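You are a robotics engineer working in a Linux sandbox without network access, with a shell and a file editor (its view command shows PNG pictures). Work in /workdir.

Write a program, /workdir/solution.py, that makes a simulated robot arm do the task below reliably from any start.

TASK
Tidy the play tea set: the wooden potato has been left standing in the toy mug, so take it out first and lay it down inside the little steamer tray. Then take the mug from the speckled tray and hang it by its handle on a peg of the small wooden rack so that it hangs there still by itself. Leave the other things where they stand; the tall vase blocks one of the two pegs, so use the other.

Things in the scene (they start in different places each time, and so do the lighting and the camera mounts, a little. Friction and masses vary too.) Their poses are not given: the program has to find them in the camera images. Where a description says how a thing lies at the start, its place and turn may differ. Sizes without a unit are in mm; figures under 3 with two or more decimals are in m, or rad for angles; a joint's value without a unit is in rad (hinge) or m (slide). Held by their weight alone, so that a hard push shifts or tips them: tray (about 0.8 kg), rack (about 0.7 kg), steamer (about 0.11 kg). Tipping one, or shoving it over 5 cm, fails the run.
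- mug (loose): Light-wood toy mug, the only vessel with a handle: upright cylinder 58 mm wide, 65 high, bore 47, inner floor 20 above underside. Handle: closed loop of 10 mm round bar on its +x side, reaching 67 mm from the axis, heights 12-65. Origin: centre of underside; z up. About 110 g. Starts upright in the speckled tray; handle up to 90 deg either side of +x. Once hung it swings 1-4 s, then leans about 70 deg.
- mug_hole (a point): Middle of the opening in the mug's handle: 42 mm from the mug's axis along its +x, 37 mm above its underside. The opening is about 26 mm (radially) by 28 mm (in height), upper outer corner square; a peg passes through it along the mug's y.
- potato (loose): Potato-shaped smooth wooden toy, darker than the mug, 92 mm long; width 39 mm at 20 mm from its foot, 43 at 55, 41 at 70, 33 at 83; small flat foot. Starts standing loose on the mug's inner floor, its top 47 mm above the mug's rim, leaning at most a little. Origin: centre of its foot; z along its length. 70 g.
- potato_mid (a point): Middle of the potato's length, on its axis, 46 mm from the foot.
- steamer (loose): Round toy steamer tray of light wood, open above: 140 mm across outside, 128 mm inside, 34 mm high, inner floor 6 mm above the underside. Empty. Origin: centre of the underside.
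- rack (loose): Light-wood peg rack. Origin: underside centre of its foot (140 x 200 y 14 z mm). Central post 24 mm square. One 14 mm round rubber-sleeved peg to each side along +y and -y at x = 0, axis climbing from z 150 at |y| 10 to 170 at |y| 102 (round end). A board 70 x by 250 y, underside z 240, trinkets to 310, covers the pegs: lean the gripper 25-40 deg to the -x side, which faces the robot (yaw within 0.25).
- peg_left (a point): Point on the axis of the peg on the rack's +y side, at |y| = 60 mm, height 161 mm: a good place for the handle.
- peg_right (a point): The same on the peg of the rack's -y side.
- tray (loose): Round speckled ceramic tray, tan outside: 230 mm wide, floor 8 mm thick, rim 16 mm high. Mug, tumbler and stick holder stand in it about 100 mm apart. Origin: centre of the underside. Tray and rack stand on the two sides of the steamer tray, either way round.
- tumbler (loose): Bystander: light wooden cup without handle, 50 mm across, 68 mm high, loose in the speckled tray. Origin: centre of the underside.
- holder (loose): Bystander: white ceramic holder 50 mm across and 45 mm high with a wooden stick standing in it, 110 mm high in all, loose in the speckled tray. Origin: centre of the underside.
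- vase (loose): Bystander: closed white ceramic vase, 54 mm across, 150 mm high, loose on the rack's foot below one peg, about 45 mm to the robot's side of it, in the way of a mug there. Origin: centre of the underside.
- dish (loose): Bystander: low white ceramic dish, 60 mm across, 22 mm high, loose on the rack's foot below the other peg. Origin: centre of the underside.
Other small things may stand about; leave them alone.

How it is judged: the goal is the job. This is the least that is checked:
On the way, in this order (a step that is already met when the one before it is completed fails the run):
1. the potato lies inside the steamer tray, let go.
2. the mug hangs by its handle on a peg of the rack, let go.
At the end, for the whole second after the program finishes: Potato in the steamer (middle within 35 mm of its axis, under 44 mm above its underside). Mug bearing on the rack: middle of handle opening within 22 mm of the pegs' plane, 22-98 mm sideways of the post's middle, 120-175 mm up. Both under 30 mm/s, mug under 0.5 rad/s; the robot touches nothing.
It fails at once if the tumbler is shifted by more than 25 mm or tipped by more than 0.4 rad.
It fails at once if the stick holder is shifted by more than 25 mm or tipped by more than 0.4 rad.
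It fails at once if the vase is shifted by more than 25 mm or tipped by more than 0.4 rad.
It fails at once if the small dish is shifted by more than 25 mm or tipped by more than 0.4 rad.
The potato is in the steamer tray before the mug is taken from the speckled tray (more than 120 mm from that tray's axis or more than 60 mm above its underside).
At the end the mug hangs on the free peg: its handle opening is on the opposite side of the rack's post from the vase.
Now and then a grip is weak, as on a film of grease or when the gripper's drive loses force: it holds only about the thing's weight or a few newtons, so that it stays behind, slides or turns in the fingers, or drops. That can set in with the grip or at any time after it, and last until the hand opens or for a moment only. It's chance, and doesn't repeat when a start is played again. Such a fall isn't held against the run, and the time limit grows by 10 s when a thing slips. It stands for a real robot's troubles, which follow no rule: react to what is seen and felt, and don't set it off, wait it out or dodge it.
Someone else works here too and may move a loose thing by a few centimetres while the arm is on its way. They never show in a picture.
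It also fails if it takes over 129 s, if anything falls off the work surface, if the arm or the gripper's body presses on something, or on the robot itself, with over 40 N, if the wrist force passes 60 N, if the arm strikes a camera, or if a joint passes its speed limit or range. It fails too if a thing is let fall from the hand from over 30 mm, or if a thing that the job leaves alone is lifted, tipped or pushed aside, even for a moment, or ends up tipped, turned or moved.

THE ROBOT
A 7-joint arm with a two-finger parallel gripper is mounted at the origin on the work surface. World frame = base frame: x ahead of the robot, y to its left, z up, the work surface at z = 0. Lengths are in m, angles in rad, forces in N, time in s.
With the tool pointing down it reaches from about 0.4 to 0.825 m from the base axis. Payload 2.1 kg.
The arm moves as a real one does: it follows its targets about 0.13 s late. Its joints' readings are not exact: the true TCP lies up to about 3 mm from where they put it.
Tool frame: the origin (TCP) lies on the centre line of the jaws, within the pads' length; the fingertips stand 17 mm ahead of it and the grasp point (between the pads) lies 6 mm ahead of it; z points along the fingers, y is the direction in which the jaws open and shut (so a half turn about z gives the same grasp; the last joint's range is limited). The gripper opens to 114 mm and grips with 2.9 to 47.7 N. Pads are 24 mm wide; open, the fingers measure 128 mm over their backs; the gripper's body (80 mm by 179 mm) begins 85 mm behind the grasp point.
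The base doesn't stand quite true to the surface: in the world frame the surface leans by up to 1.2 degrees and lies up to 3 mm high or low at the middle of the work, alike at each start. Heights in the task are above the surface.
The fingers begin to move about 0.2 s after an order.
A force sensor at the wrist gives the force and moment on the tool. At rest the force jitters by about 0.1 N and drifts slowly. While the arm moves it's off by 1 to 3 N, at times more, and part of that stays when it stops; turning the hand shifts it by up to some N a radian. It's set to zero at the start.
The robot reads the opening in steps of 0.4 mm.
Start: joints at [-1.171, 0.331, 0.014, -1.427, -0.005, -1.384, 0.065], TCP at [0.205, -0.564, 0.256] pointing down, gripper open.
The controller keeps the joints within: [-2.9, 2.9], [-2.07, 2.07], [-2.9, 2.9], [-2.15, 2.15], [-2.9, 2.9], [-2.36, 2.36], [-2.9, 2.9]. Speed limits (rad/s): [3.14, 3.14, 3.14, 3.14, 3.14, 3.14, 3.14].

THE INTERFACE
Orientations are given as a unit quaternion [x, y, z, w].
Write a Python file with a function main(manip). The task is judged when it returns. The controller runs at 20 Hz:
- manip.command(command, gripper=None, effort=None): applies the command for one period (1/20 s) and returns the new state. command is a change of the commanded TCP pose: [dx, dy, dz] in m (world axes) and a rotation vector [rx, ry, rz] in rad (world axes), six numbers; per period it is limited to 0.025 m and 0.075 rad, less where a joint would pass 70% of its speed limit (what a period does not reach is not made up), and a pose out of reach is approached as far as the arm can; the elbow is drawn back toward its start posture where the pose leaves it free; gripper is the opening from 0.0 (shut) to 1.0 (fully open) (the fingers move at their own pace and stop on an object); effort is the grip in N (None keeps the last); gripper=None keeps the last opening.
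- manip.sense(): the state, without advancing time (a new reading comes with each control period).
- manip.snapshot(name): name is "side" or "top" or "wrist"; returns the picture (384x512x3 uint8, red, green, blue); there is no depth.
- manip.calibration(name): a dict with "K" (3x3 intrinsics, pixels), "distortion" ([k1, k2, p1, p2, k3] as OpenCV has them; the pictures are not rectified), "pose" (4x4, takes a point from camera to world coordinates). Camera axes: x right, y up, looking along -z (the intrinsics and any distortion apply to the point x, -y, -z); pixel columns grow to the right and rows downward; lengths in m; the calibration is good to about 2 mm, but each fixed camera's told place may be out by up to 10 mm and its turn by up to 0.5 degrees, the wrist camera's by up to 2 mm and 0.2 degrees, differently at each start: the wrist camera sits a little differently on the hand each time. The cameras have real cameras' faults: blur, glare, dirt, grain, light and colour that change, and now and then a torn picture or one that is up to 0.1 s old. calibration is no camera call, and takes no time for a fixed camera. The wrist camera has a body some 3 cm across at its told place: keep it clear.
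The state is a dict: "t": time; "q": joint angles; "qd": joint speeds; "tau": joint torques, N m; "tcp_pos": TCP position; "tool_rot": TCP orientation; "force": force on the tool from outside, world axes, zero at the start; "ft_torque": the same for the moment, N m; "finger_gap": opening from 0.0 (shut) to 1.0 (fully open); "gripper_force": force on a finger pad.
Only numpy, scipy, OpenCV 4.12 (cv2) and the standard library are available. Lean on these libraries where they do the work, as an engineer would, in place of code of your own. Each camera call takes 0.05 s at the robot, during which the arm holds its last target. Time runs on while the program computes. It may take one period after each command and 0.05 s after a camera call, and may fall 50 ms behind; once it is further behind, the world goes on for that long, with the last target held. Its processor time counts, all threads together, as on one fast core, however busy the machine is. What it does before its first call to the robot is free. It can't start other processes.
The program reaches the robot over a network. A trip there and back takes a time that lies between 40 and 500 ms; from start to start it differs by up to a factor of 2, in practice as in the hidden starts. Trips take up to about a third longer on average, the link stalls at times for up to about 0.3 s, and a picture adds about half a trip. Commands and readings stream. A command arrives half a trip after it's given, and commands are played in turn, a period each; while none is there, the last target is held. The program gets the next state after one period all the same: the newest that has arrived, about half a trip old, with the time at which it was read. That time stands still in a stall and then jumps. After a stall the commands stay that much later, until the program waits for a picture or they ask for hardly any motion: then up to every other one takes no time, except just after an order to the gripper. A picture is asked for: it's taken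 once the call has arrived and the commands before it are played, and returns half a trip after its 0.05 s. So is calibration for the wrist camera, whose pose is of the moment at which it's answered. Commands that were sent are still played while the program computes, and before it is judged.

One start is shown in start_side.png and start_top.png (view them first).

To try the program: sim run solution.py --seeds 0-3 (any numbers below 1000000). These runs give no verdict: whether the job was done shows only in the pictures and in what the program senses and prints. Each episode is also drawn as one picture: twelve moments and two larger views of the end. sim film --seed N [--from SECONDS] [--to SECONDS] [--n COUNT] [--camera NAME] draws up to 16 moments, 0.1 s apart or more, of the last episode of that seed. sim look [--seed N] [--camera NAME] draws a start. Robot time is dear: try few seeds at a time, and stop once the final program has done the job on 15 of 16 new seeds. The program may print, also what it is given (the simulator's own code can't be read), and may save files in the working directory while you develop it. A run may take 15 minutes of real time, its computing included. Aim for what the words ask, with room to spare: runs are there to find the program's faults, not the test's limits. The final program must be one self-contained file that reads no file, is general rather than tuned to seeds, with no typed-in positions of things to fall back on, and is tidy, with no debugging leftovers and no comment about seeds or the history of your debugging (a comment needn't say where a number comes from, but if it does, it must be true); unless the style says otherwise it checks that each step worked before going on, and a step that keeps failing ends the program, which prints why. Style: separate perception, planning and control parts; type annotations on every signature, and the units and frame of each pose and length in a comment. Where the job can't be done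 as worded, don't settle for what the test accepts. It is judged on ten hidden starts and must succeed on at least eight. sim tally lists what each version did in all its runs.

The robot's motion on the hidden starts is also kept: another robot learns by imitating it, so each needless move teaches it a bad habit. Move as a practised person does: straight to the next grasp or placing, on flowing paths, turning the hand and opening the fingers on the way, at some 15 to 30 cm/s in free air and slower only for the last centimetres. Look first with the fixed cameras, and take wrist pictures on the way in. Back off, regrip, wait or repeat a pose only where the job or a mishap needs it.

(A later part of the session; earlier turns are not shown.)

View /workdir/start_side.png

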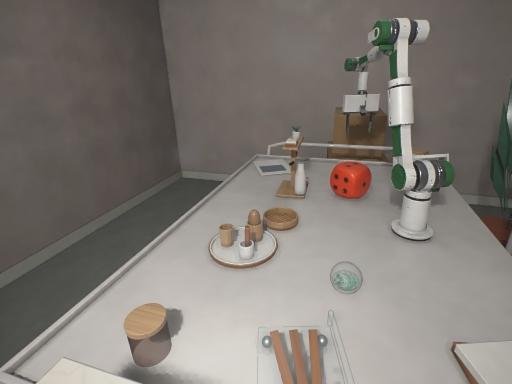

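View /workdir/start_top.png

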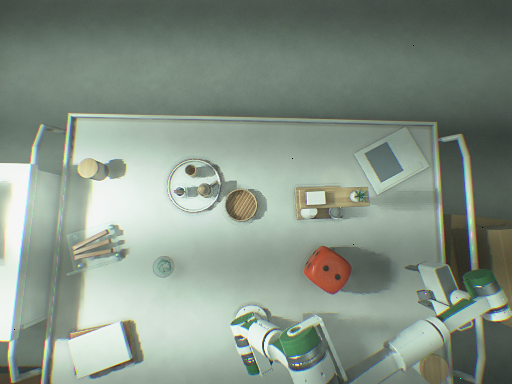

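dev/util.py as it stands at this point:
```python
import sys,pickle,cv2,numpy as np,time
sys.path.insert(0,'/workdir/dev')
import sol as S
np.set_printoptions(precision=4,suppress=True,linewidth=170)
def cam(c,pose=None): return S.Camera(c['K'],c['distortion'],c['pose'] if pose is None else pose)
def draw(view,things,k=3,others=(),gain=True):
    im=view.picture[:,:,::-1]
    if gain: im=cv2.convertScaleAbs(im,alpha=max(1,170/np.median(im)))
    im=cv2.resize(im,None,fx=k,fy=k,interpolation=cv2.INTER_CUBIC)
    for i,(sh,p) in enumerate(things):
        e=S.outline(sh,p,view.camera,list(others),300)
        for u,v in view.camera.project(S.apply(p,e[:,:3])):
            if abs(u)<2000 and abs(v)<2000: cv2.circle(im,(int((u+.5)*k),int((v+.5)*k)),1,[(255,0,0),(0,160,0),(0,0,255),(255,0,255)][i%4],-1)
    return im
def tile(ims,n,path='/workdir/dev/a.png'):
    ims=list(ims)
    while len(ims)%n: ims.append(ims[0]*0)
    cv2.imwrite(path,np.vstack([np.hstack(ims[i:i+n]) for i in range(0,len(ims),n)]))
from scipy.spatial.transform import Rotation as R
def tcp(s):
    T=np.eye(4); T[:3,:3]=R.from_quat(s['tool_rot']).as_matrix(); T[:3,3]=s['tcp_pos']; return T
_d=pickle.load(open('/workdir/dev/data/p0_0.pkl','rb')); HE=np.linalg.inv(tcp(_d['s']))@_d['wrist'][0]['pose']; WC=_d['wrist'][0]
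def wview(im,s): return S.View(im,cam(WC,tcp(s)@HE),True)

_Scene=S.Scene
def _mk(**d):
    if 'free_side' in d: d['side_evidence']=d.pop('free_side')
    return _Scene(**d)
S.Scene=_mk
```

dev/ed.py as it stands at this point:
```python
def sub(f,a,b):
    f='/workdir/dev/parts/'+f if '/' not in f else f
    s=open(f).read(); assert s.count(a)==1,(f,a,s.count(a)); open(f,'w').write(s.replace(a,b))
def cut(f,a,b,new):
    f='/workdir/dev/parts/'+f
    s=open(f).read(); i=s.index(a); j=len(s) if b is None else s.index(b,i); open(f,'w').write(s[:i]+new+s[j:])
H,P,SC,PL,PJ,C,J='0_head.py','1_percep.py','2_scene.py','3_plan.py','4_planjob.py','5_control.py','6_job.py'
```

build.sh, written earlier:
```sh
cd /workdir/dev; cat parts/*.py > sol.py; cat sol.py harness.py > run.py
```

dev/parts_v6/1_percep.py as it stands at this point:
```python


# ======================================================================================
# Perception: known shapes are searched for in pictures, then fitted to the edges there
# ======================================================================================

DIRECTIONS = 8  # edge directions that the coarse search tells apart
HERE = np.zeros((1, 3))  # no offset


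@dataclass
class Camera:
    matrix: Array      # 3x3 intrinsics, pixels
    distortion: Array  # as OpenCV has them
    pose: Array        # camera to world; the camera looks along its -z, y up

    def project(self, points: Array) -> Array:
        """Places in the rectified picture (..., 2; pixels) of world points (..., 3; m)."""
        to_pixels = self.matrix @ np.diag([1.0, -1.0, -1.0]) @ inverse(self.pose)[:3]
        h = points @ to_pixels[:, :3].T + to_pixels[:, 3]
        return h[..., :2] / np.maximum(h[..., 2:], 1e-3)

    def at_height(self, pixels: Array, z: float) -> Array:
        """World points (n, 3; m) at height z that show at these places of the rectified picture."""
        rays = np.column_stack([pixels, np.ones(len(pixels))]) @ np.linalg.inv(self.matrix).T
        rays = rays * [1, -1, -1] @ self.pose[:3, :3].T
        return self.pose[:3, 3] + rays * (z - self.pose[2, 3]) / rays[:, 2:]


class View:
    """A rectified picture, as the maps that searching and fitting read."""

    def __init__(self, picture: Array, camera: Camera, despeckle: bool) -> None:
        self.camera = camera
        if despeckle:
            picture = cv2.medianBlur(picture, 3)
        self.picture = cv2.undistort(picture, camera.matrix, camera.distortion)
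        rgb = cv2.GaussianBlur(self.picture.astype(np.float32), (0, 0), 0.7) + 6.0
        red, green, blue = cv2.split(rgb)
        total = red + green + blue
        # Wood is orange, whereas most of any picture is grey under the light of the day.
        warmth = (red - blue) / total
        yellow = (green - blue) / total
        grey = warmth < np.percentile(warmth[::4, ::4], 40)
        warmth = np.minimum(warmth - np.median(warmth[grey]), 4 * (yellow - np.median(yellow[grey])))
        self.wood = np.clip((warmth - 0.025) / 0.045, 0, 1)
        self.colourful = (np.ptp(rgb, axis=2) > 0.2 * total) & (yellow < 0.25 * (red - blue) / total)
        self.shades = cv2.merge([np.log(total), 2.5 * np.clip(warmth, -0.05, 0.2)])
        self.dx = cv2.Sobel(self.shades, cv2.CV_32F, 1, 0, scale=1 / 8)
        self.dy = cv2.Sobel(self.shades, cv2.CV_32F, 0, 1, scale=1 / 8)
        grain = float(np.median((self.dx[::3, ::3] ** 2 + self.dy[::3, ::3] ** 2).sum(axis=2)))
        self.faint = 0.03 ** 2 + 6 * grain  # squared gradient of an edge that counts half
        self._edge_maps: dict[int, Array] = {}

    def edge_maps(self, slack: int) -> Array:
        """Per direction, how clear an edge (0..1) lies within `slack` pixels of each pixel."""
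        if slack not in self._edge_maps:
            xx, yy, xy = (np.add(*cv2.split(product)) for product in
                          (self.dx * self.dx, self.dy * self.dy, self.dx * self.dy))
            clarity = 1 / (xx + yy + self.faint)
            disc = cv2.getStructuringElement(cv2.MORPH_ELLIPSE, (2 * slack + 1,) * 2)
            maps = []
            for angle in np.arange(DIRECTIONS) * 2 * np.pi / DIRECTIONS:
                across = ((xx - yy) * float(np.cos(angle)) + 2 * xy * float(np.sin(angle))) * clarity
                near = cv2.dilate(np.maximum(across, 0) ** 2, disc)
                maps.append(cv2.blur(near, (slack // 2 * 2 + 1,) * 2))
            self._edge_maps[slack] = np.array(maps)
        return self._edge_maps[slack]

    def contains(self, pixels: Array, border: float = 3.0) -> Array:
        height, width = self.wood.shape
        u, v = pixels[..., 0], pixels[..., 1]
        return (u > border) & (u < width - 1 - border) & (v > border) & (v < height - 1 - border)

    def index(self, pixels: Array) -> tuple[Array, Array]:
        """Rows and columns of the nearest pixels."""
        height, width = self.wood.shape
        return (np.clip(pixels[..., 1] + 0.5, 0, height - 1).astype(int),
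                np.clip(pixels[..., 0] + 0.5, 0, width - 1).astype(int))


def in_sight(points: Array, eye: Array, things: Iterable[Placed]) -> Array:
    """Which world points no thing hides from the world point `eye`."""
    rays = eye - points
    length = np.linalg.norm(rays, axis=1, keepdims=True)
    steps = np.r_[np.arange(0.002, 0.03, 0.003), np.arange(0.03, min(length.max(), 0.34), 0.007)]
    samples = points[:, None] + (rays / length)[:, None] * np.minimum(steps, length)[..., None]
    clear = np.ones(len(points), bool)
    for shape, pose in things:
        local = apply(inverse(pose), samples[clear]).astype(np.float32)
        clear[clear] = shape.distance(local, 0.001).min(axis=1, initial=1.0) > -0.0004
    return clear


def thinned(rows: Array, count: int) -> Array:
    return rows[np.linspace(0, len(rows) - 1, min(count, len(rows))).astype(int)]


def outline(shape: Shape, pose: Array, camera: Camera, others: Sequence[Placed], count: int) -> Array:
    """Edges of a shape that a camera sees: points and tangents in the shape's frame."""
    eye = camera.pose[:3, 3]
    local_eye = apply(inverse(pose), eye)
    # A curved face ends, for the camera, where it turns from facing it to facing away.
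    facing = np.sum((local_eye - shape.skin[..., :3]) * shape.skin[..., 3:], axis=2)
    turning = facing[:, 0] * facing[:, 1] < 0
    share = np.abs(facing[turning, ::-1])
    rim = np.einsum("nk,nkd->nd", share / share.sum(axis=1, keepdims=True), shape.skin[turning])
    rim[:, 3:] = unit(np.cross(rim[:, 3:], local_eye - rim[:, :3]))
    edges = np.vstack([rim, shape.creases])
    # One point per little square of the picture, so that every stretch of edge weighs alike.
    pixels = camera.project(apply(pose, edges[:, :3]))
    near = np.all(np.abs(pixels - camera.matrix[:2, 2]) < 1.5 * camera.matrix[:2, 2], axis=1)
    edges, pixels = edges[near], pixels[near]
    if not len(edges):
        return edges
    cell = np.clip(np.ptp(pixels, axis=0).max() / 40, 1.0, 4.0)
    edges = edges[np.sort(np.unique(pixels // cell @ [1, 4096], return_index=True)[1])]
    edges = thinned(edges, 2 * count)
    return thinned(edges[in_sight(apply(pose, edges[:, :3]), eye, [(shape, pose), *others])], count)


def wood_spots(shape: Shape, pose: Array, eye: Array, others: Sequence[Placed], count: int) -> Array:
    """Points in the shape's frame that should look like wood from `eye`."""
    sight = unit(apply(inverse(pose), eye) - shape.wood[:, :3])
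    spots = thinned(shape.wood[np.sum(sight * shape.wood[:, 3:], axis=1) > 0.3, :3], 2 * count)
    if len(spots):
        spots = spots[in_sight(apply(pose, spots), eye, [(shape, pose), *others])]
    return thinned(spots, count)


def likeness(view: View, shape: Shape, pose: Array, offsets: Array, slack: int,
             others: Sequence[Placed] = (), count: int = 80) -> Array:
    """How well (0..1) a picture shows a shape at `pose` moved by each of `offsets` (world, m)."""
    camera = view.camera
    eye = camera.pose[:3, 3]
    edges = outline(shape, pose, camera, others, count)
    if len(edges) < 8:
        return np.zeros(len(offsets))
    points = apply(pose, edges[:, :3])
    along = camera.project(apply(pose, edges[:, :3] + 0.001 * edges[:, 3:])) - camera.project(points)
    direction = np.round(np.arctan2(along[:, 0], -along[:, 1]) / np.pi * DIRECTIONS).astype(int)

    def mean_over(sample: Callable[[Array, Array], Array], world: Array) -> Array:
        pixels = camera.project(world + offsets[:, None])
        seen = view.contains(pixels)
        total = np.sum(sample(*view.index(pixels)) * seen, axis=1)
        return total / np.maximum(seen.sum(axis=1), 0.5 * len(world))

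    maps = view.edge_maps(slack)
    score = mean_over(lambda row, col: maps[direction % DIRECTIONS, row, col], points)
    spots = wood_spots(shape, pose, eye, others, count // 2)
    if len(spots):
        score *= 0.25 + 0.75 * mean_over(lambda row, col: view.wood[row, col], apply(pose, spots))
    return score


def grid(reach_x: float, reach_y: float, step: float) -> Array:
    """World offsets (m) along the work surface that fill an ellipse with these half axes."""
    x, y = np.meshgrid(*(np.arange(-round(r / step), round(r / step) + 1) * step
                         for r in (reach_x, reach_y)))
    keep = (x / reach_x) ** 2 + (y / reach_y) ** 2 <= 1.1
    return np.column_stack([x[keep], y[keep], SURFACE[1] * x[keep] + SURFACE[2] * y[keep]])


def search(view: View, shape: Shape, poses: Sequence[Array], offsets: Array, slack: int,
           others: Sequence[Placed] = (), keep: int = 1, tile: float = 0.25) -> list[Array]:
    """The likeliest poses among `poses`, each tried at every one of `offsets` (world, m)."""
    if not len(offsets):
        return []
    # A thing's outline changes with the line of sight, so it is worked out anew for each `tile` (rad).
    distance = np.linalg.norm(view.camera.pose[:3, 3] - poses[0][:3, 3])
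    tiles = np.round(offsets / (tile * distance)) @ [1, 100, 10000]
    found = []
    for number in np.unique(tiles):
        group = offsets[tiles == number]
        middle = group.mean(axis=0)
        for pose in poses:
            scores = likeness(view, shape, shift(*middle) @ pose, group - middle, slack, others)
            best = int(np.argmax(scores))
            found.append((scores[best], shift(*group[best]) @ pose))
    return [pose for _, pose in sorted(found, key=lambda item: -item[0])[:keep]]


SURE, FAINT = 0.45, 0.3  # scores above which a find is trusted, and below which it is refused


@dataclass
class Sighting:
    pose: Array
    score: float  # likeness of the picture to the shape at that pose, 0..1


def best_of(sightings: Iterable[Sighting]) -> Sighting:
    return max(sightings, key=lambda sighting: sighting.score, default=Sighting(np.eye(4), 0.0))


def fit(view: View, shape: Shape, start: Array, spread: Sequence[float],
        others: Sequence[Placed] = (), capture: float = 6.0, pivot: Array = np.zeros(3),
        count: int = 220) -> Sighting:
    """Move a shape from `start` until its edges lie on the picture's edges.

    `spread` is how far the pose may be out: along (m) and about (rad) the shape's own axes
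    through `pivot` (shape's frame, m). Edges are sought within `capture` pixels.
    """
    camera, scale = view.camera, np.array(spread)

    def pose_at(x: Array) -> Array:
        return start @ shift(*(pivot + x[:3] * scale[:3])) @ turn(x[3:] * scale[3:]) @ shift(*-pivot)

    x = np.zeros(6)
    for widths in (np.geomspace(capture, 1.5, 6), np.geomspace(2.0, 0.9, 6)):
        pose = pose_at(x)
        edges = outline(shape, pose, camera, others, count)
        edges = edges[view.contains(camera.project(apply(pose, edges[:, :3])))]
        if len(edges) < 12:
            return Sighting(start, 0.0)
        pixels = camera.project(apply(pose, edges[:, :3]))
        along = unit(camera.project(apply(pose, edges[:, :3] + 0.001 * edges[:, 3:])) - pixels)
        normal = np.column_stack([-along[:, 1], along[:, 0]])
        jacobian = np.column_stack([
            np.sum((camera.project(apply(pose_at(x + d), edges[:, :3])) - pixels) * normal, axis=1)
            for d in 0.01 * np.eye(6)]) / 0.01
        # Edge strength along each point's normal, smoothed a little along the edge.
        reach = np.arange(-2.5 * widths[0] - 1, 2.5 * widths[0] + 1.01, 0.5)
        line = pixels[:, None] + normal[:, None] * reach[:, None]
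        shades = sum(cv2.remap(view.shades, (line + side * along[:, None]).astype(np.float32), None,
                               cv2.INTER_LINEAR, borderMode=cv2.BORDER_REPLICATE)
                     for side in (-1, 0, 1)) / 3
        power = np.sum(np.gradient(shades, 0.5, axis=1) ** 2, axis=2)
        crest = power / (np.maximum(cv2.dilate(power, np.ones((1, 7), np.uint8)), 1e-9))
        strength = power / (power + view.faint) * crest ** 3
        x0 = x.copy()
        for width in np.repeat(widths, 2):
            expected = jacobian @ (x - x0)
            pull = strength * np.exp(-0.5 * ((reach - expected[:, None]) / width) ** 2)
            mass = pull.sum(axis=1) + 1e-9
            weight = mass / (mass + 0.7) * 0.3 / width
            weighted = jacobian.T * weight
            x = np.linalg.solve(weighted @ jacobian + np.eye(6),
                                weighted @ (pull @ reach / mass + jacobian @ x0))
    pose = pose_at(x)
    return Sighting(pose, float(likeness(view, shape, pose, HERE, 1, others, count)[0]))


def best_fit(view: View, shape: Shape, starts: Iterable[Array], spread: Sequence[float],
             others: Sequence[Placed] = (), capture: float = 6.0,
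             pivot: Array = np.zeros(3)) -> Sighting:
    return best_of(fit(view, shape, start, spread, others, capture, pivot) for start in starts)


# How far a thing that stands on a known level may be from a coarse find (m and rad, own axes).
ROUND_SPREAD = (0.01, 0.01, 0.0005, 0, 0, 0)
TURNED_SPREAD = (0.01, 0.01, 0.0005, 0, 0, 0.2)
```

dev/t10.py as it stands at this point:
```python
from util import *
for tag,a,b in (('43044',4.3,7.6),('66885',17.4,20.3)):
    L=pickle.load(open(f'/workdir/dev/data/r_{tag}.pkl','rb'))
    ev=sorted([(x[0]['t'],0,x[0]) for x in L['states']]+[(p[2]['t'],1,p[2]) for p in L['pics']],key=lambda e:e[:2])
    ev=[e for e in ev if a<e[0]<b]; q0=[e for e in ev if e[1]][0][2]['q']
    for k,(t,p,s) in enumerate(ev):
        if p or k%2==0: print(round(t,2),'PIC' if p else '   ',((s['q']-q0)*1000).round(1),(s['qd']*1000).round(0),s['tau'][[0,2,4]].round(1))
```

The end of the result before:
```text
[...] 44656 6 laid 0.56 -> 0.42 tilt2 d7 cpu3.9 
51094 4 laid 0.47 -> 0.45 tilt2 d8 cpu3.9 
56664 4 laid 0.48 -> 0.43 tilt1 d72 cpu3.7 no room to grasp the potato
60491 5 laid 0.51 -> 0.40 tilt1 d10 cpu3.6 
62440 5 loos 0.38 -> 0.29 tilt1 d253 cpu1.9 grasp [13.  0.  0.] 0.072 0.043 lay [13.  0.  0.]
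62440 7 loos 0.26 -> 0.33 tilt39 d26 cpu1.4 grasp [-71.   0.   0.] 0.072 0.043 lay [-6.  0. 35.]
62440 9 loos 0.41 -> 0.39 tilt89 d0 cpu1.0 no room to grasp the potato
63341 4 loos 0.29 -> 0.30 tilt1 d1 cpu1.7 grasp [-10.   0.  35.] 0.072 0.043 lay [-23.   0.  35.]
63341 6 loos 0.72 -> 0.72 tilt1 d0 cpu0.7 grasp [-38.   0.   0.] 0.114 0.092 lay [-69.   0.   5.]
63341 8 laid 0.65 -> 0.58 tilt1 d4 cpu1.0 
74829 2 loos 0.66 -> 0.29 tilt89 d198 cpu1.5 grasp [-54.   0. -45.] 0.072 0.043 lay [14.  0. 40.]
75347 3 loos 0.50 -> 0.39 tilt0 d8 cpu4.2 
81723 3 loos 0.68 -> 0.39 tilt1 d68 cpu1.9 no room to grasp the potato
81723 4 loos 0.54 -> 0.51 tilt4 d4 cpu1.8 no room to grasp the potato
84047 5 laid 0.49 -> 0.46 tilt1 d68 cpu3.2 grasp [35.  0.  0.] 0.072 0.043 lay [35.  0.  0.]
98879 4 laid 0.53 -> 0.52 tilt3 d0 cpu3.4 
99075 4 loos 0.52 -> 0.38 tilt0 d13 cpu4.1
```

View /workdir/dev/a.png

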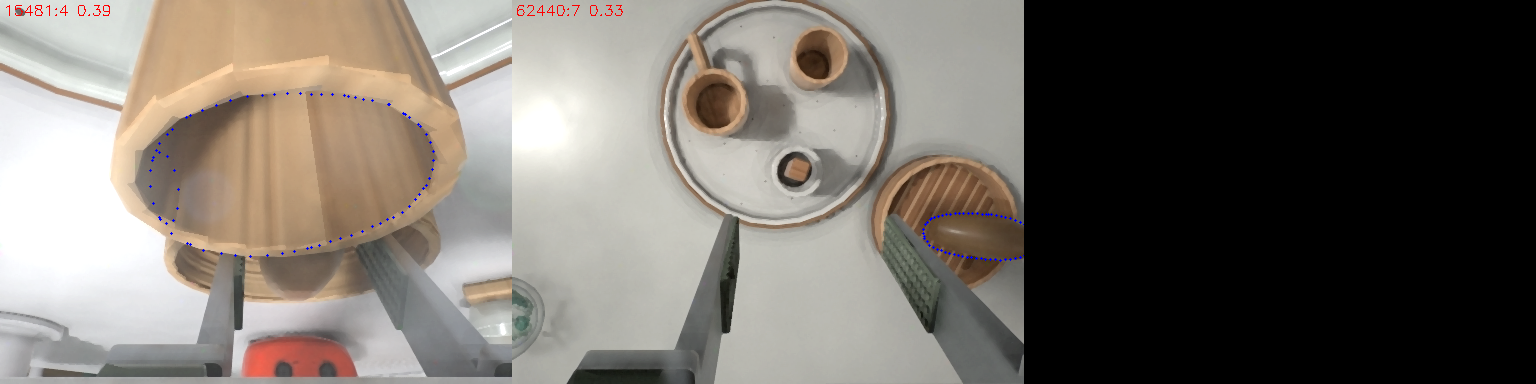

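```bash
cd /workdir; cat > dev/t58.py <<'E'
from util import *
from sol import *
L=pickle.load(open('dev/data/r_62440.pkl','rb')); sc=S.Scene(**dict(L['scene'])); sc.correct(L['calls'][1][3] if L['calls'][1][1]==['TRAY'] else [c for c in L['calls'] if c[1]==['TRAY']][0][3]); sc.steamer=[c for c in L['calls'] if c[1]==['STEAMER']][1][3]
V={i:wview(*L['pics'][i][1:]) for i in (5,7,9)}; O={i:[(STEAMER,sc.steamer),(fingers(.072),tcp(L['pics'][i][2]))] for i in V}
p=find_loose_potato(V[7],sc,sc.steamer[:3,3],.1,O[7][1:]).pose; ims=[]
for i in (5,9,7):
    v=V[i]; f=fit(v,PLAIN_POTATO,p,(.01,.01,.005,.2,.2,0),O[i],6,shift(*POTATO_MID)); 
    print(i,f.score,np.degrees(np.arcsin(f.pose[2,2])),apply(inverse(sc.steamer)@f.pose,POTATO_MID),'edge',likeness(v,replace(POTATO,wood=no_points()),f.pose,HERE,1,O[i]),'wood',likeness(v,POTATO,f.pose,HERE,1,O[i]),'slack3',likeness(v,PLAIN_POTATO,f.pose,HERE,3,O[i]))
    u,w=v.camera.project(sc.steamer[:3,3]).astype(int); u=np.clip(u,100,412); sl=np.s_[w-100:w+100,u-100:u+100]; g=lambda a:cv2.cvtColor((np.clip(a,0,1)*255).astype(np.uint8),cv2.COLOR_GRAY2BGR)
    rgb=cv2.GaussianBlur(v.picture.astype(np.float32),(0,0),1); hue=(rgb[...,1]-rgb[...,2])/(rgb[...,0]-rgb[...,2]+5)
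    ims+=[cv2.resize(x[sl],None,fx=1.6,fy=1.6) for x in (draw(v,[(POTATO,f.pose)],1),g(v.edge_maps(0).max(0)),g(v.wood),g(v.calm),g((hue-.3)*2.5))]
tile(ims,5)
E
python3 dev/t58.py
```

View /workdir/dev/a.png

```text
5 0.26777701269364024 24.165012880180342 [-0.0004 -0.0269  0.0378] edge [0.3681] wood [0.3681] slack3 [0.4158]
9 0.21728665690987525 8.759823608968551 [-0.     -0.0306  0.0375] edge [0.3353] wood [0.3353] slack3 [0.3534]
7 0.3126234178429823 24.43255212530952 [-0.0022 -0.0296  0.0358] edge [0.3908] wood [0.3908] slack3 [0.4674]
```

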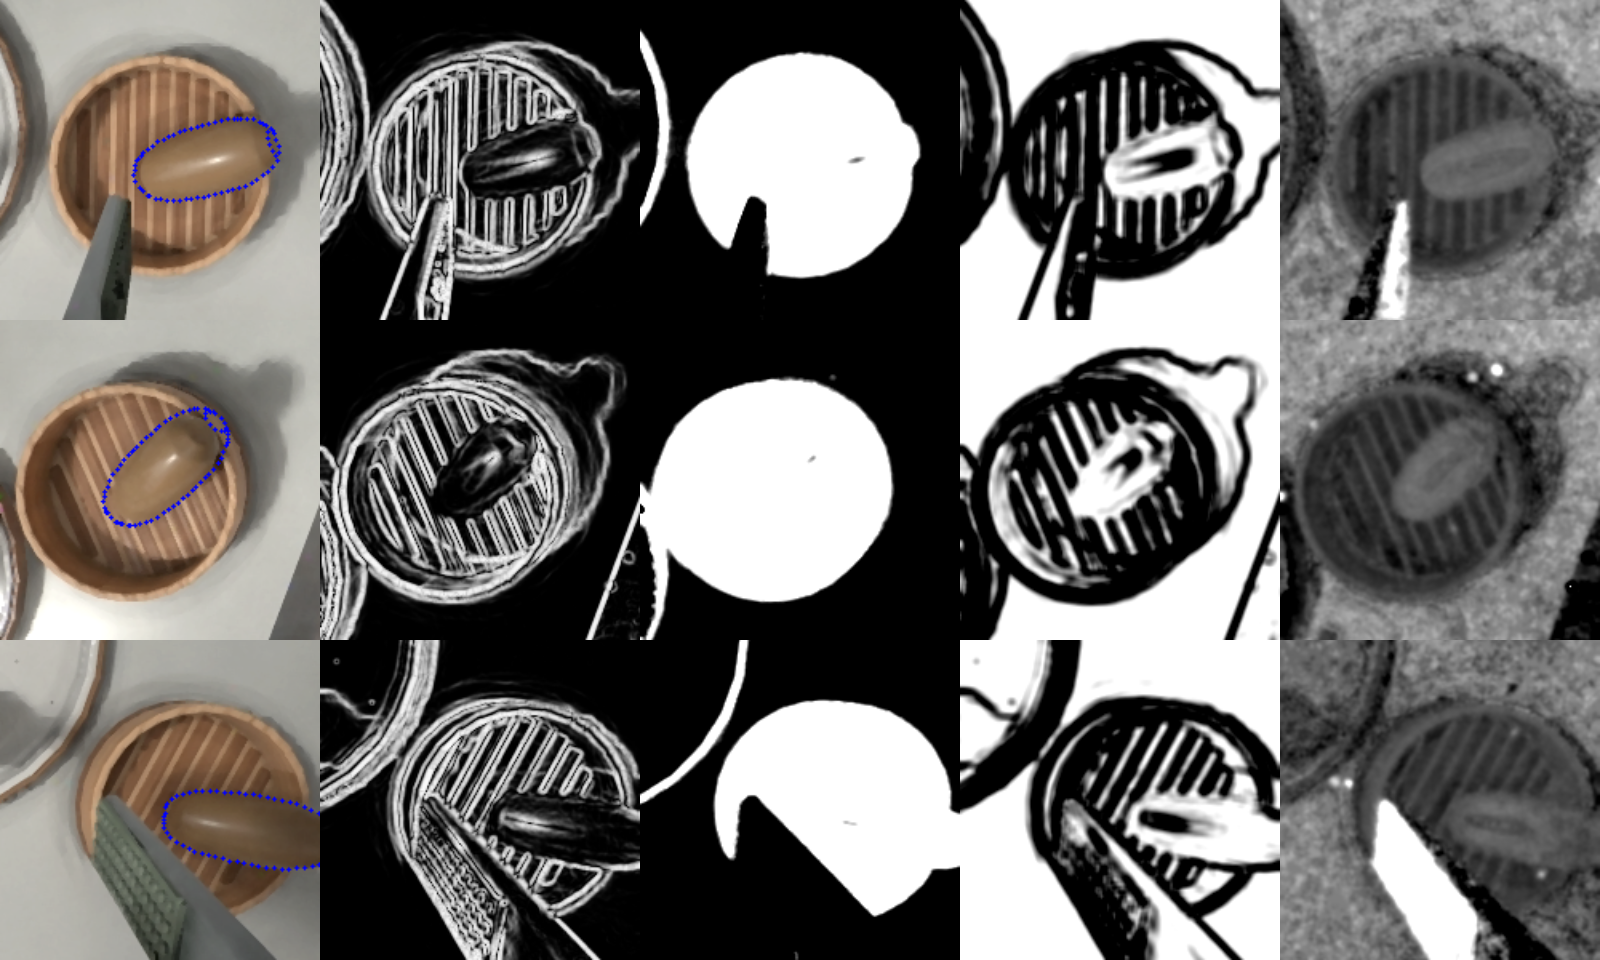

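```bash
cd /workdir; cat > dev/t59.py <<'E'
from util import *
from sol import *
import glob,copy
def hued(v,a,k,sig):
    w=copy.copy(v); w.calm=v.calm; r,g,b=cv2.split(cv2.GaussianBlur(v.picture.astype(np.float32),(0,0),sig))
    hue=np.clip((g-b)/np.maximum(r-b,8),.3,.8)
    w.shades=cv2.merge([a*v.shades[...,0],k*(hue-.3)*v.wood+v.shades[...,1]*0.5]).astype(np.float32)
    w.dx=cv2.Sobel(w.shades,cv2.CV_32F,1,0,scale=1/8); w.dy=cv2.Sobel(w.shades,cv2.CV_32F,0,1,scale=1/8)
    w.faint=.03**2+6*float(np.median((w.dx[::3,::3]**2+w.dy[::3,::3]**2).sum(2))); w._edge_maps={}; return w,hue
T=[]
for f in sorted(glob.glob('dev/data/r_*.pkl')):
    L=pickle.load(open(f,'rb')); st=None; done=set()
    for name,sh,i,p,s in L['calls']:
        if name=='find_round' and sh==['STEAMER'] and s>.45: st=p
        if name in('find_loose_potato','find_laid_potato') and L['pics'][i][0]=='wrist' and st is not None and s>.42 and i not in done:
            done.add(i); T.append((f[11:16],i,L['pics'][i],p,st))
    if '62440' in f:
        p=st@shift(-.001,-.029,.037)@turn(-np.pi/2*Z)@turn((np.pi/2-.42)*Y)@shift(*-POTATO_MID); T+=[('62440',i,L['pics'][i],p,st) for i in (5,7,9)]
ims=[]
for tag,i,pic,p,st in T:
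    v=wview(*pic[1:]); oth=[(STEAMER,st),(fingers(pic[2]['finger_gap']*.114),tcp(pic[2]))]; o=[]
    for par in (None,(1,3,1.0),(.5,3,1.0),(.5,5,1.2),(.25,5,1.2)):
        w,h=(v,None) if par is None else hued(v,*par); o+=[round(fit(w,PLAIN_POTATO,p,(.005,.005,.003,.1,.1,0),oth,4,shift(*POTATO_MID)).score,2)]
    print(tag,i,o); ims.append(cv2.resize((np.clip((h-.3)*2.5*v.wood,0,1)*255).astype(np.uint8),None,fx=.55,fy=.55))
tile(ims,6)
E
python3 dev/t59.py
```

View /workdir/dev/a.png

```text
04461 3 [0.31, 0.43, 0.4, 0.28, 0.41]
07209 4 [0.43, 0.4, 0.45, 0.46, 0.4]
15481 5 [0.48, 0.48, 0.39, 0.41, 0.37]
26477 3 [0.45, 0.45, 0.38, 0.38, 0.34]
27022 3 [0.42, 0.4, 0.34, 0.36, 0.33]
32278 5 [0.34, 0.32, 0.32, 0.32, 0.31]
35541 3 [0.44, 0.41, 0.36, 0.34, 0.37]
36050 3 [0.34, 0.35, 0.32, 0.36, 0.33]
38598 3 [0.27, 0.28, 0.24, 0.32, 0.3]
39295 4 [0.42, 0.39, 0.27, 0.31, 0.28]
41073 4 [0.66, 0.6, 0.48, 0.53, 0.47]
43109 4 [0.5, 0.53, 0.44, 0.44, 0.41]
44656 6 [0.29, 0.36, 0.32, 0.34, 0.4]
51094 4 [0.48, 0.45, 0.42, 0.45, 0.4]
56664 4 [0.39, 0.41, 0.39, 0.35, 0.32]
60491 5 [0.39, 0.45, 0.42, 0.42, 0.35]
62440 5 [0.24, 0.37, 0.34, 0.41, 0.41]
62440 7 [0.26, 0.33, 0.29, 0.38, 0.38]
62440 9 [0.29, 0.34, 0.31, 0.37, 0.38]
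63341 6 [0.74, 0.81, 0.74, 0.76, 0.73]
63341 8 [0.55, 0.6, 0.53, 0.58, 0.5]
75347 3 [0.33, 0.35, 0.29, 0.32, 0.32]
84047 5 [0.29, 0.32, 0.29, 0.23, 0.19]
98879 4 [0.5, 0.54, 0.47, 0.51, 0.46]
99075 4 [0.36, 0.39, 0.37, 0.38, 0.35]
```

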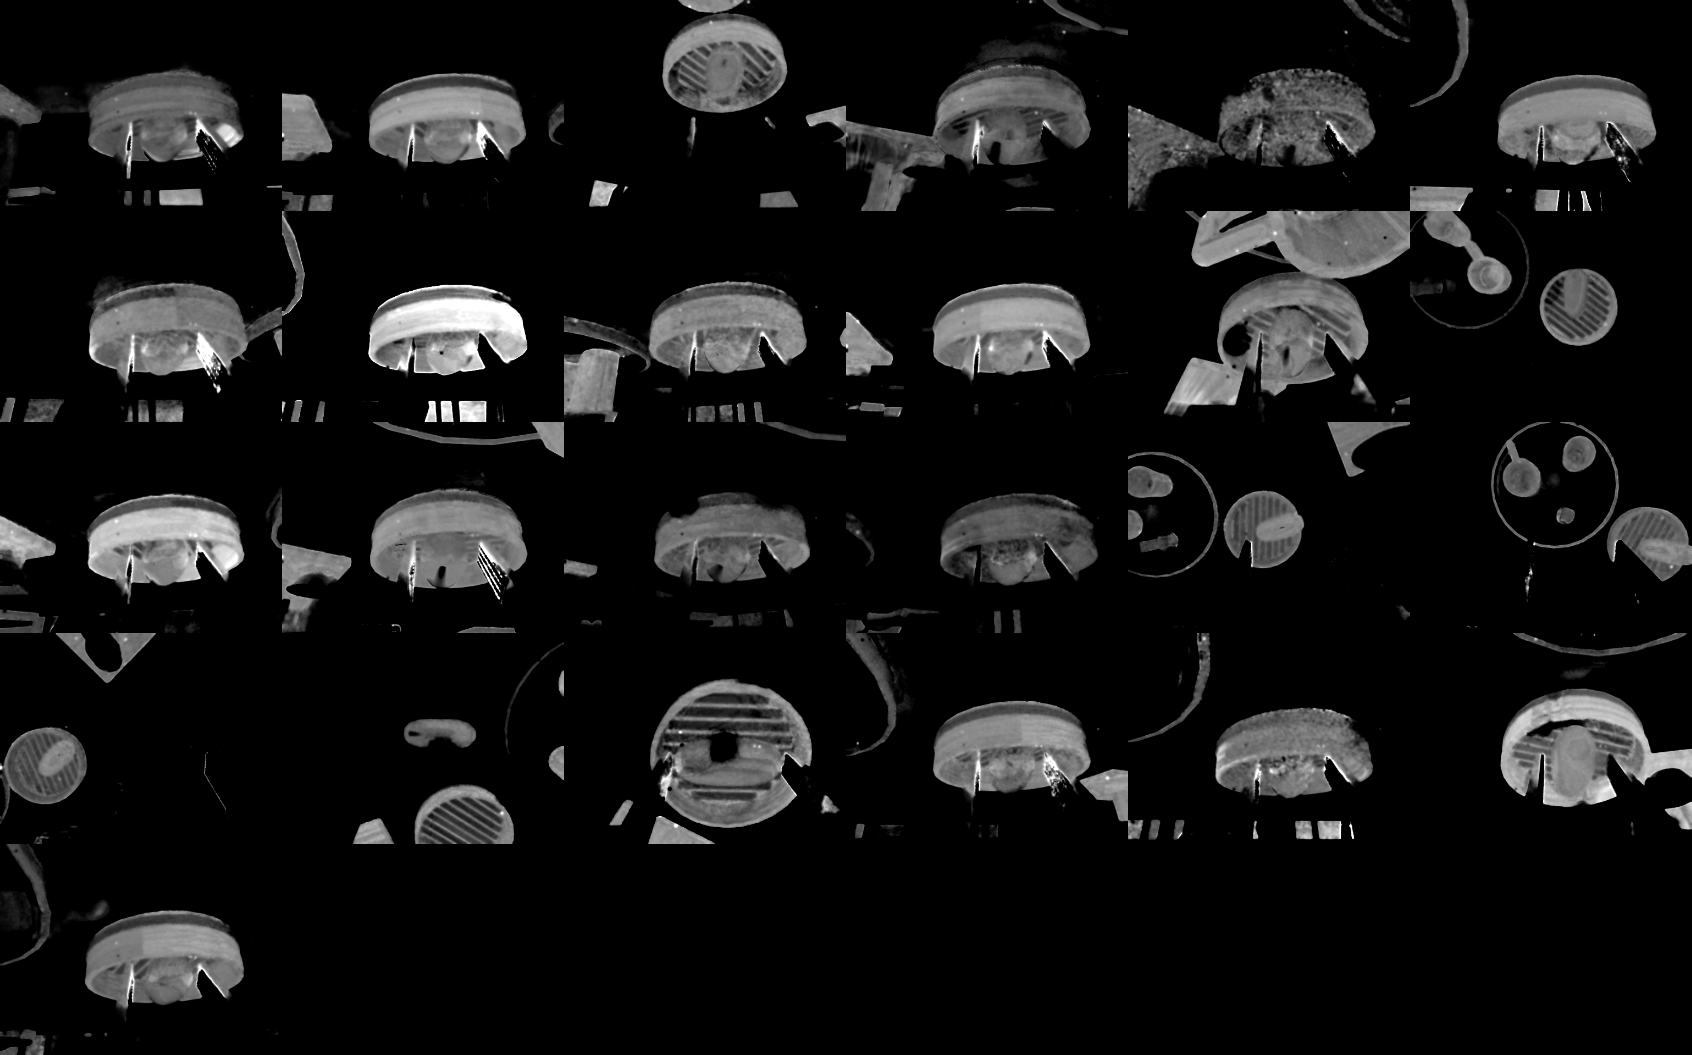

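```bash
cd /workdir/dev; cp parts/1_percep.py /tmp/p_keep.py; python3 - <<'E'
from ed import *
sub(P,"""    maps = view.edge_maps(slack)
    score = mean_over(lambda row, col: maps[direction % DIRECTIONS, row, col], points)
    spots = wood_spots(shape, pose, eye, others, count // 2)
    if len(spots):
        wood = view.wood * view.calm if shape.plain else view.wood
        score *= 0.25 + 0.75 * mean_over(lambda row, col: wood[row, col], apply(pose, spots))
    return score
""","""    def edge(row: Array, col: Array) -> Array:
        along_outline = view.edge_maps(slack)[direction % DIRECTIONS, row, col]
        # A plain thing's outline also shows by the lines behind it coming to an end there.
        return np.maximum(along_outline, 0.8 * (1 - view.calm[row, col])) if shape.plain else along_outline

    score, spots = mean_over(edge, points), apply(pose, wood_spots(shape, pose, eye, others, count // 2))
    if len(spots) and shape.plain:
        score *= mean_over(lambda row, col: view.wood[row, col] * view.calm[row, col], spots) ** PW
    elif len(spots):
        score *= 0.25 + 0.75 * mean_over(lambda row, col: view.wood[row, col], spots)
    return score
""")
sub(P,"DIRECTIONS = 8 ","PW = 1\nDIRECTIONS = 8 ")
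E
sh build.sh; cat > t60.py <<'E'
from util import *
from sol import *
import glob
S.PW=float(sys.argv[1]); ims=[]
for f in sorted(glob.glob('dev/data/r_*.pkl')):
    L=pickle.load(open(f,'rb'))
    if 'scene' not in L: continue
    sc=S.Scene(**dict(L['scene'])); done=set(); laid=False
    for name,sh,i,p,s in L['calls']:
        if name=='find_round' and sh==['TRAY'] and s>.3: sc.correct(p)
        if name=='find_round' and sh==['STEAMER'] and s>.45: sc.steamer=p
        if L['pics'][i][0]!='wrist' or i in done or name=='find_round' and sh!=['STEAMER']: continue
        st=L['pics'][i][2]; v=wview(*L['pics'][i][1:]); hand=tcp(st)
        if hand[2,3]<.115 or hand[2,2]>-.85 or not v.contains(v.camera.project(sc.steamer[:3,3]),25): continue
        done.add(i); t=time.process_time()
        r=find_loose_potato(v,sc,sc.steamer[:3,3],.25,[(fingers(st['finger_gap']*.114),hand)]); t=time.process_time()-t; sc.potato=r.pose
        txt=f'{f[11:16]}:{i} {r.score:.2f} t{np.degrees(np.arcsin(abs(r.pose[2,2]))):.0f} {"in" if sc.potato_lies_in_steamer() else ""} c{t:.1f}'
        ims.append(cv2.putText(cv2.resize(draw(v,[(POTATO,r.pose)],1),None,fx=.7,fy=.7),txt,(3,18),0,.6,(0,0,255),2))
tile(ims,5,f'/workdir/dev/a{sys.argv[1]}.png'); print(len(ims))
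E
cd ..; python3 dev/t60.py 1 & python3 dev/t60.py 1.5; wait
```

View /workdir/dev/a1.png

```text
Traceback (most recent call last):
  File "/workdir/dev/t60.py", line 8, in <module>
    sc=S.Scene(**dict(L['scene'])); done=set(); laid=False
  File "/workdir/dev/util.py", line 28, in _mk
    return _Scene(**d)
TypeError: Scene.__init__() missing 1 required positional argument: 'clutter'
Traceback (most recent call last):
  File "/workdir/dev/t60.py", line 8, in <module>
    sc=S.Scene(**dict(L['scene'])); done=set(); laid=False
  File "/workdir/dev/util.py", line 28, in _mk
    return _Scene(**d)
TypeError: Scene.__init__() missing 1 required positional argument: 'clutter'
```

```text
The path /workdir/dev/a1.png does not exist. Please provide a valid path.
```

```bash
cd /workdir; sed -i "s/S.Scene(\*\*dict(L\['scene'\]))/S.Scene(**dict(L['scene'],clutter=[]))/" dev/t60.py; python3 dev/t60.py 1 & python3 dev/t60.py 1.5; wait
```

View /workdir/dev/a1.png

```text
53
53
```

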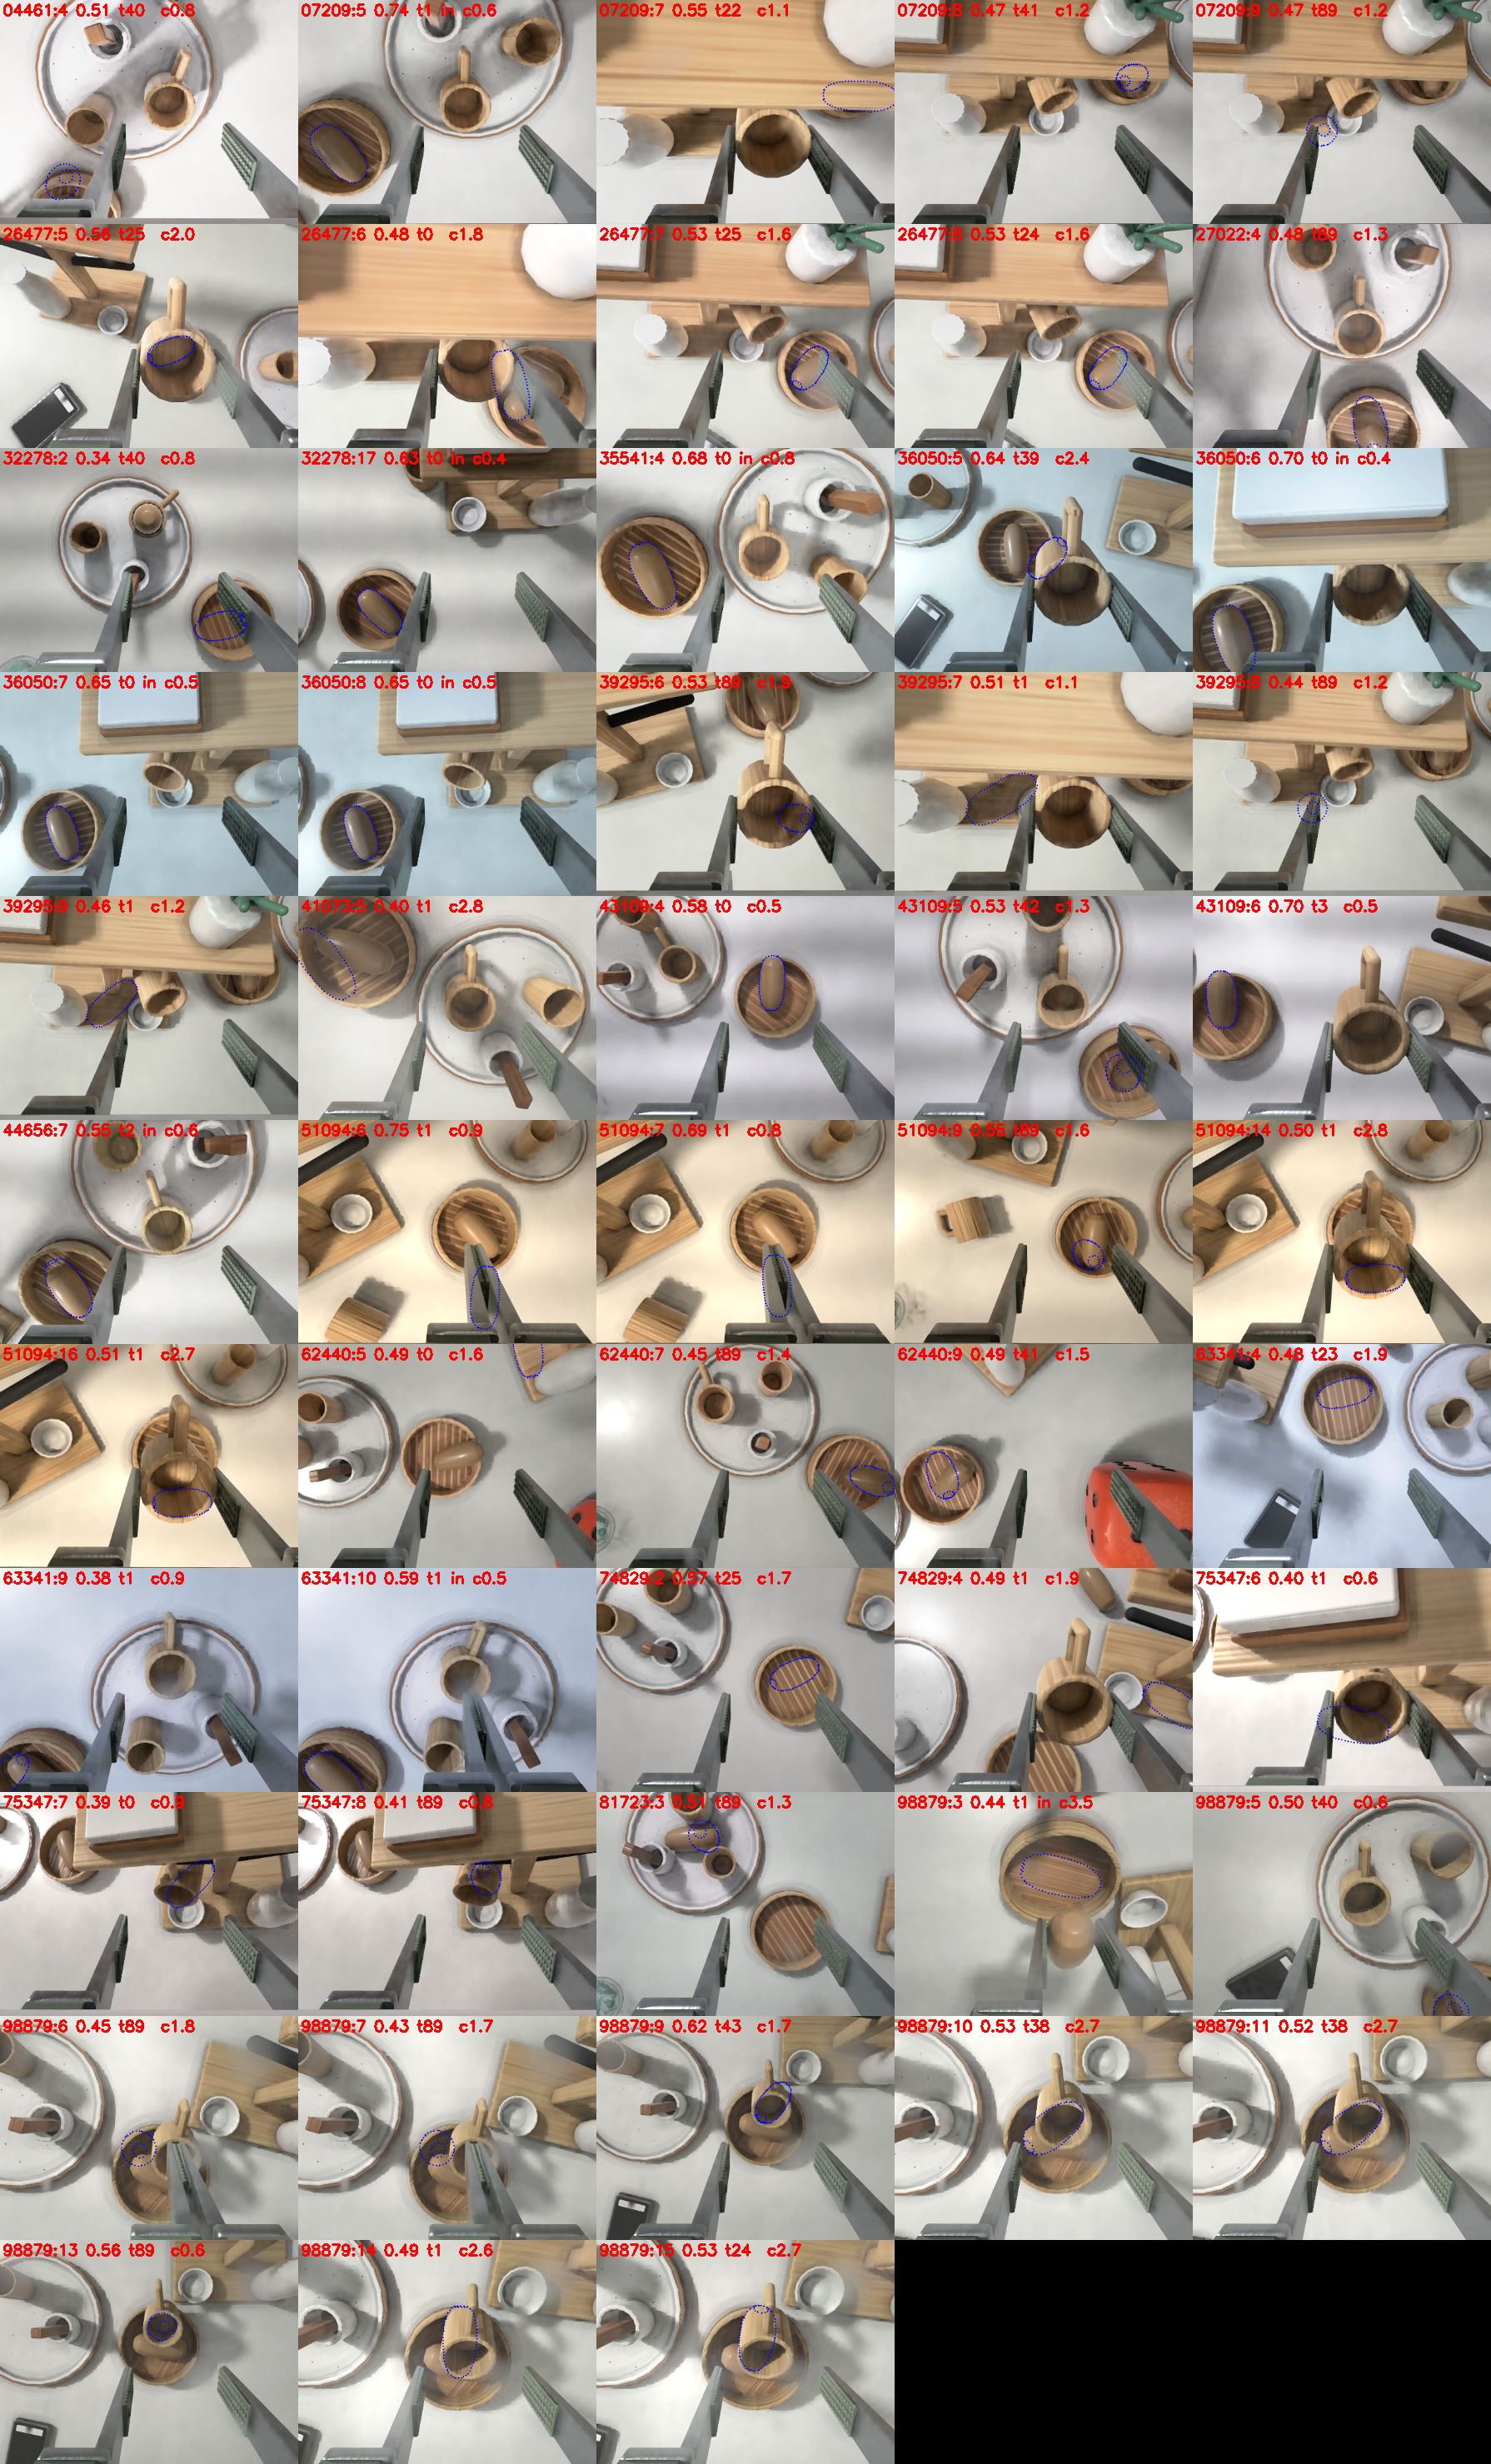

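```bash
cd /workdir; cat > dev/t61.py <<'E'
from util import *
from sol import *
S.PW=float(sys.argv[1]); sig=float(sys.argv[2]); ims=[]
prof=np.array([(0.008, 0), (0.0145, 0.006), (0.0195, 0.020), (0.0213, 0.038), (0.0215, 0.055),(0.0205, 0.070), (0.0165, 0.083), (0.012, 0.0895), (0.008, 0.092)])
S.PLAIN_POTATO=replace(POTATO,plain=True,wood=revolve(prof,.006,37).reshape(-1,6))
SET={'62440':(5,7,9),'43109':(4,),'07209':(5,),'32278':(17,2),'35541':(4,),'36050':(7,),'51094':(9,),'44656':(7,),'81723':(3,),'63341':(6,4),'74829':(2,)}; o=[]
for tag,ids in SET.items():
    L=pickle.load(open(f'dev/data/r_{tag}.pkl','rb')); sc=S.Scene(**dict(L['scene'],clutter=[]))
    for i in sorted(ids):
        sc=S.Scene(**dict(L['scene'],clutter=[]))
        for name,sh,j,p,s in L['calls']:
            if j>i: break
            if name=='find_round' and sh==['TRAY'] and s>.3: sc.correct(p)
            if name=='find_round' and sh==['STEAMER'] and s>.45: sc.steamer=p
        st=L['pics'][i][2]; v=wview(*L['pics'][i][1:]); hand=tcp(st); t=time.process_time()
        if sig: v.calm=np.clip(1.15-2.5*cv2.GaussianBlur(v.edge_maps(0).max(0),(0,0),sig),0,1)
        r=S.find_loose_potato(v,sc,sc.steamer[:3,3],.25,[(fingers(st['finger_gap']*.114),hand)]); t=time.process_time()-t; sc.potato=r.pose
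        txt=f'{tag}:{i} {r.score:.2f} t{np.degrees(np.arcsin(abs(r.pose[2,2]))):.0f} {"in" if sc.potato_lies_in_steamer() else ""}'; o+=[txt]
        ims.append(cv2.putText(cv2.resize(draw(v,[(POTATO,r.pose)],1),None,fx=.7,fy=.7),txt,(3,18),0,.6,(0,0,255),2))
tile(ims,5,f'/workdir/dev/a_{sys.argv[1]}_{sys.argv[2]}.png'); print(sys.argv[1:],' | '.join(o))
E
for a in "1 0" "2 0" "1 3" "1.5 2"; do python3 dev/t61.py $a & done; wait
```

```text
['1', '3'] 62440:5 0.49 t0  | 62440:7 0.45 t89  | 62440:9 0.54 t41  | 43109:4 0.55 t0  | 07209:5 0.69 t1 in | 32278:2 0.37 t24  | 32278:17 0.61 t0 in | 35541:4 0.72 t0 in | 36050:7 0.50 t0 in | 51094:9 0.54 t89  | 44656:7 0.57 t42  | 81723:3 0.39 t2 in | 63341:4 0.49 t1  | 63341:6 0.73 t1  | 74829:2 0.55 t0 
['1', '0'] 62440:5 0.51 t0  | 62440:7 0.49 t40  | 62440:9 0.52 t37  | 43109:4 0.57 t0  | 07209:5 0.71 t1 in | 32278:2 0.33 t89  | 32278:17 0.60 t0 in | 35541:4 0.74 t0 in | 36050:7 0.50 t0 in | 51094:9 0.54 t89  | 44656:7 0.55 t24  | 81723:3 0.43 t0 in | 63341:4 0.49 t1  | 63341:6 0.74 t1  | 74829:2 0.55 t0 
['2', '0'] 62440:5 0.44 t0  | 62440:7 0.43 t89  | 62440:9 0.48 t37  | 43109:4 0.51 t0  | 07209:5 0.66 t1 in | 32278:2 0.15 t1  | 32278:17 0.51 t0 in | 35541:4 0.69 t0 in | 36050:7 0.32 t21  | 51094:9 0.52 t89  | 44656:7 0.45 t42  | 81723:3 0.27 t0 in | 63341:4 0.44 t1  | 63341:6 0.66 t1  | 74829:2 0.48 t89 
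['1.5', '2'] 62440:5 0.47 t0  | 62440:7 0.44 t89  | 62440:9 0.50 t37  | 43109:4 0.53 t0  | 07209:5 0.68 t1 in | 32278:2 0.23 t89  | 32278:17 0.54 t0 in | 35541:4 0.71 t0 in | 36050:7 0.38 t0 in | 51094:9 0.51 t89  | 44656:7 0.51 t42  | 81723:3 0.33 t2 in | 63341:4 0.47 t1  | 63341:6 0.70 t1  | 74829:2 0.52 t0
```

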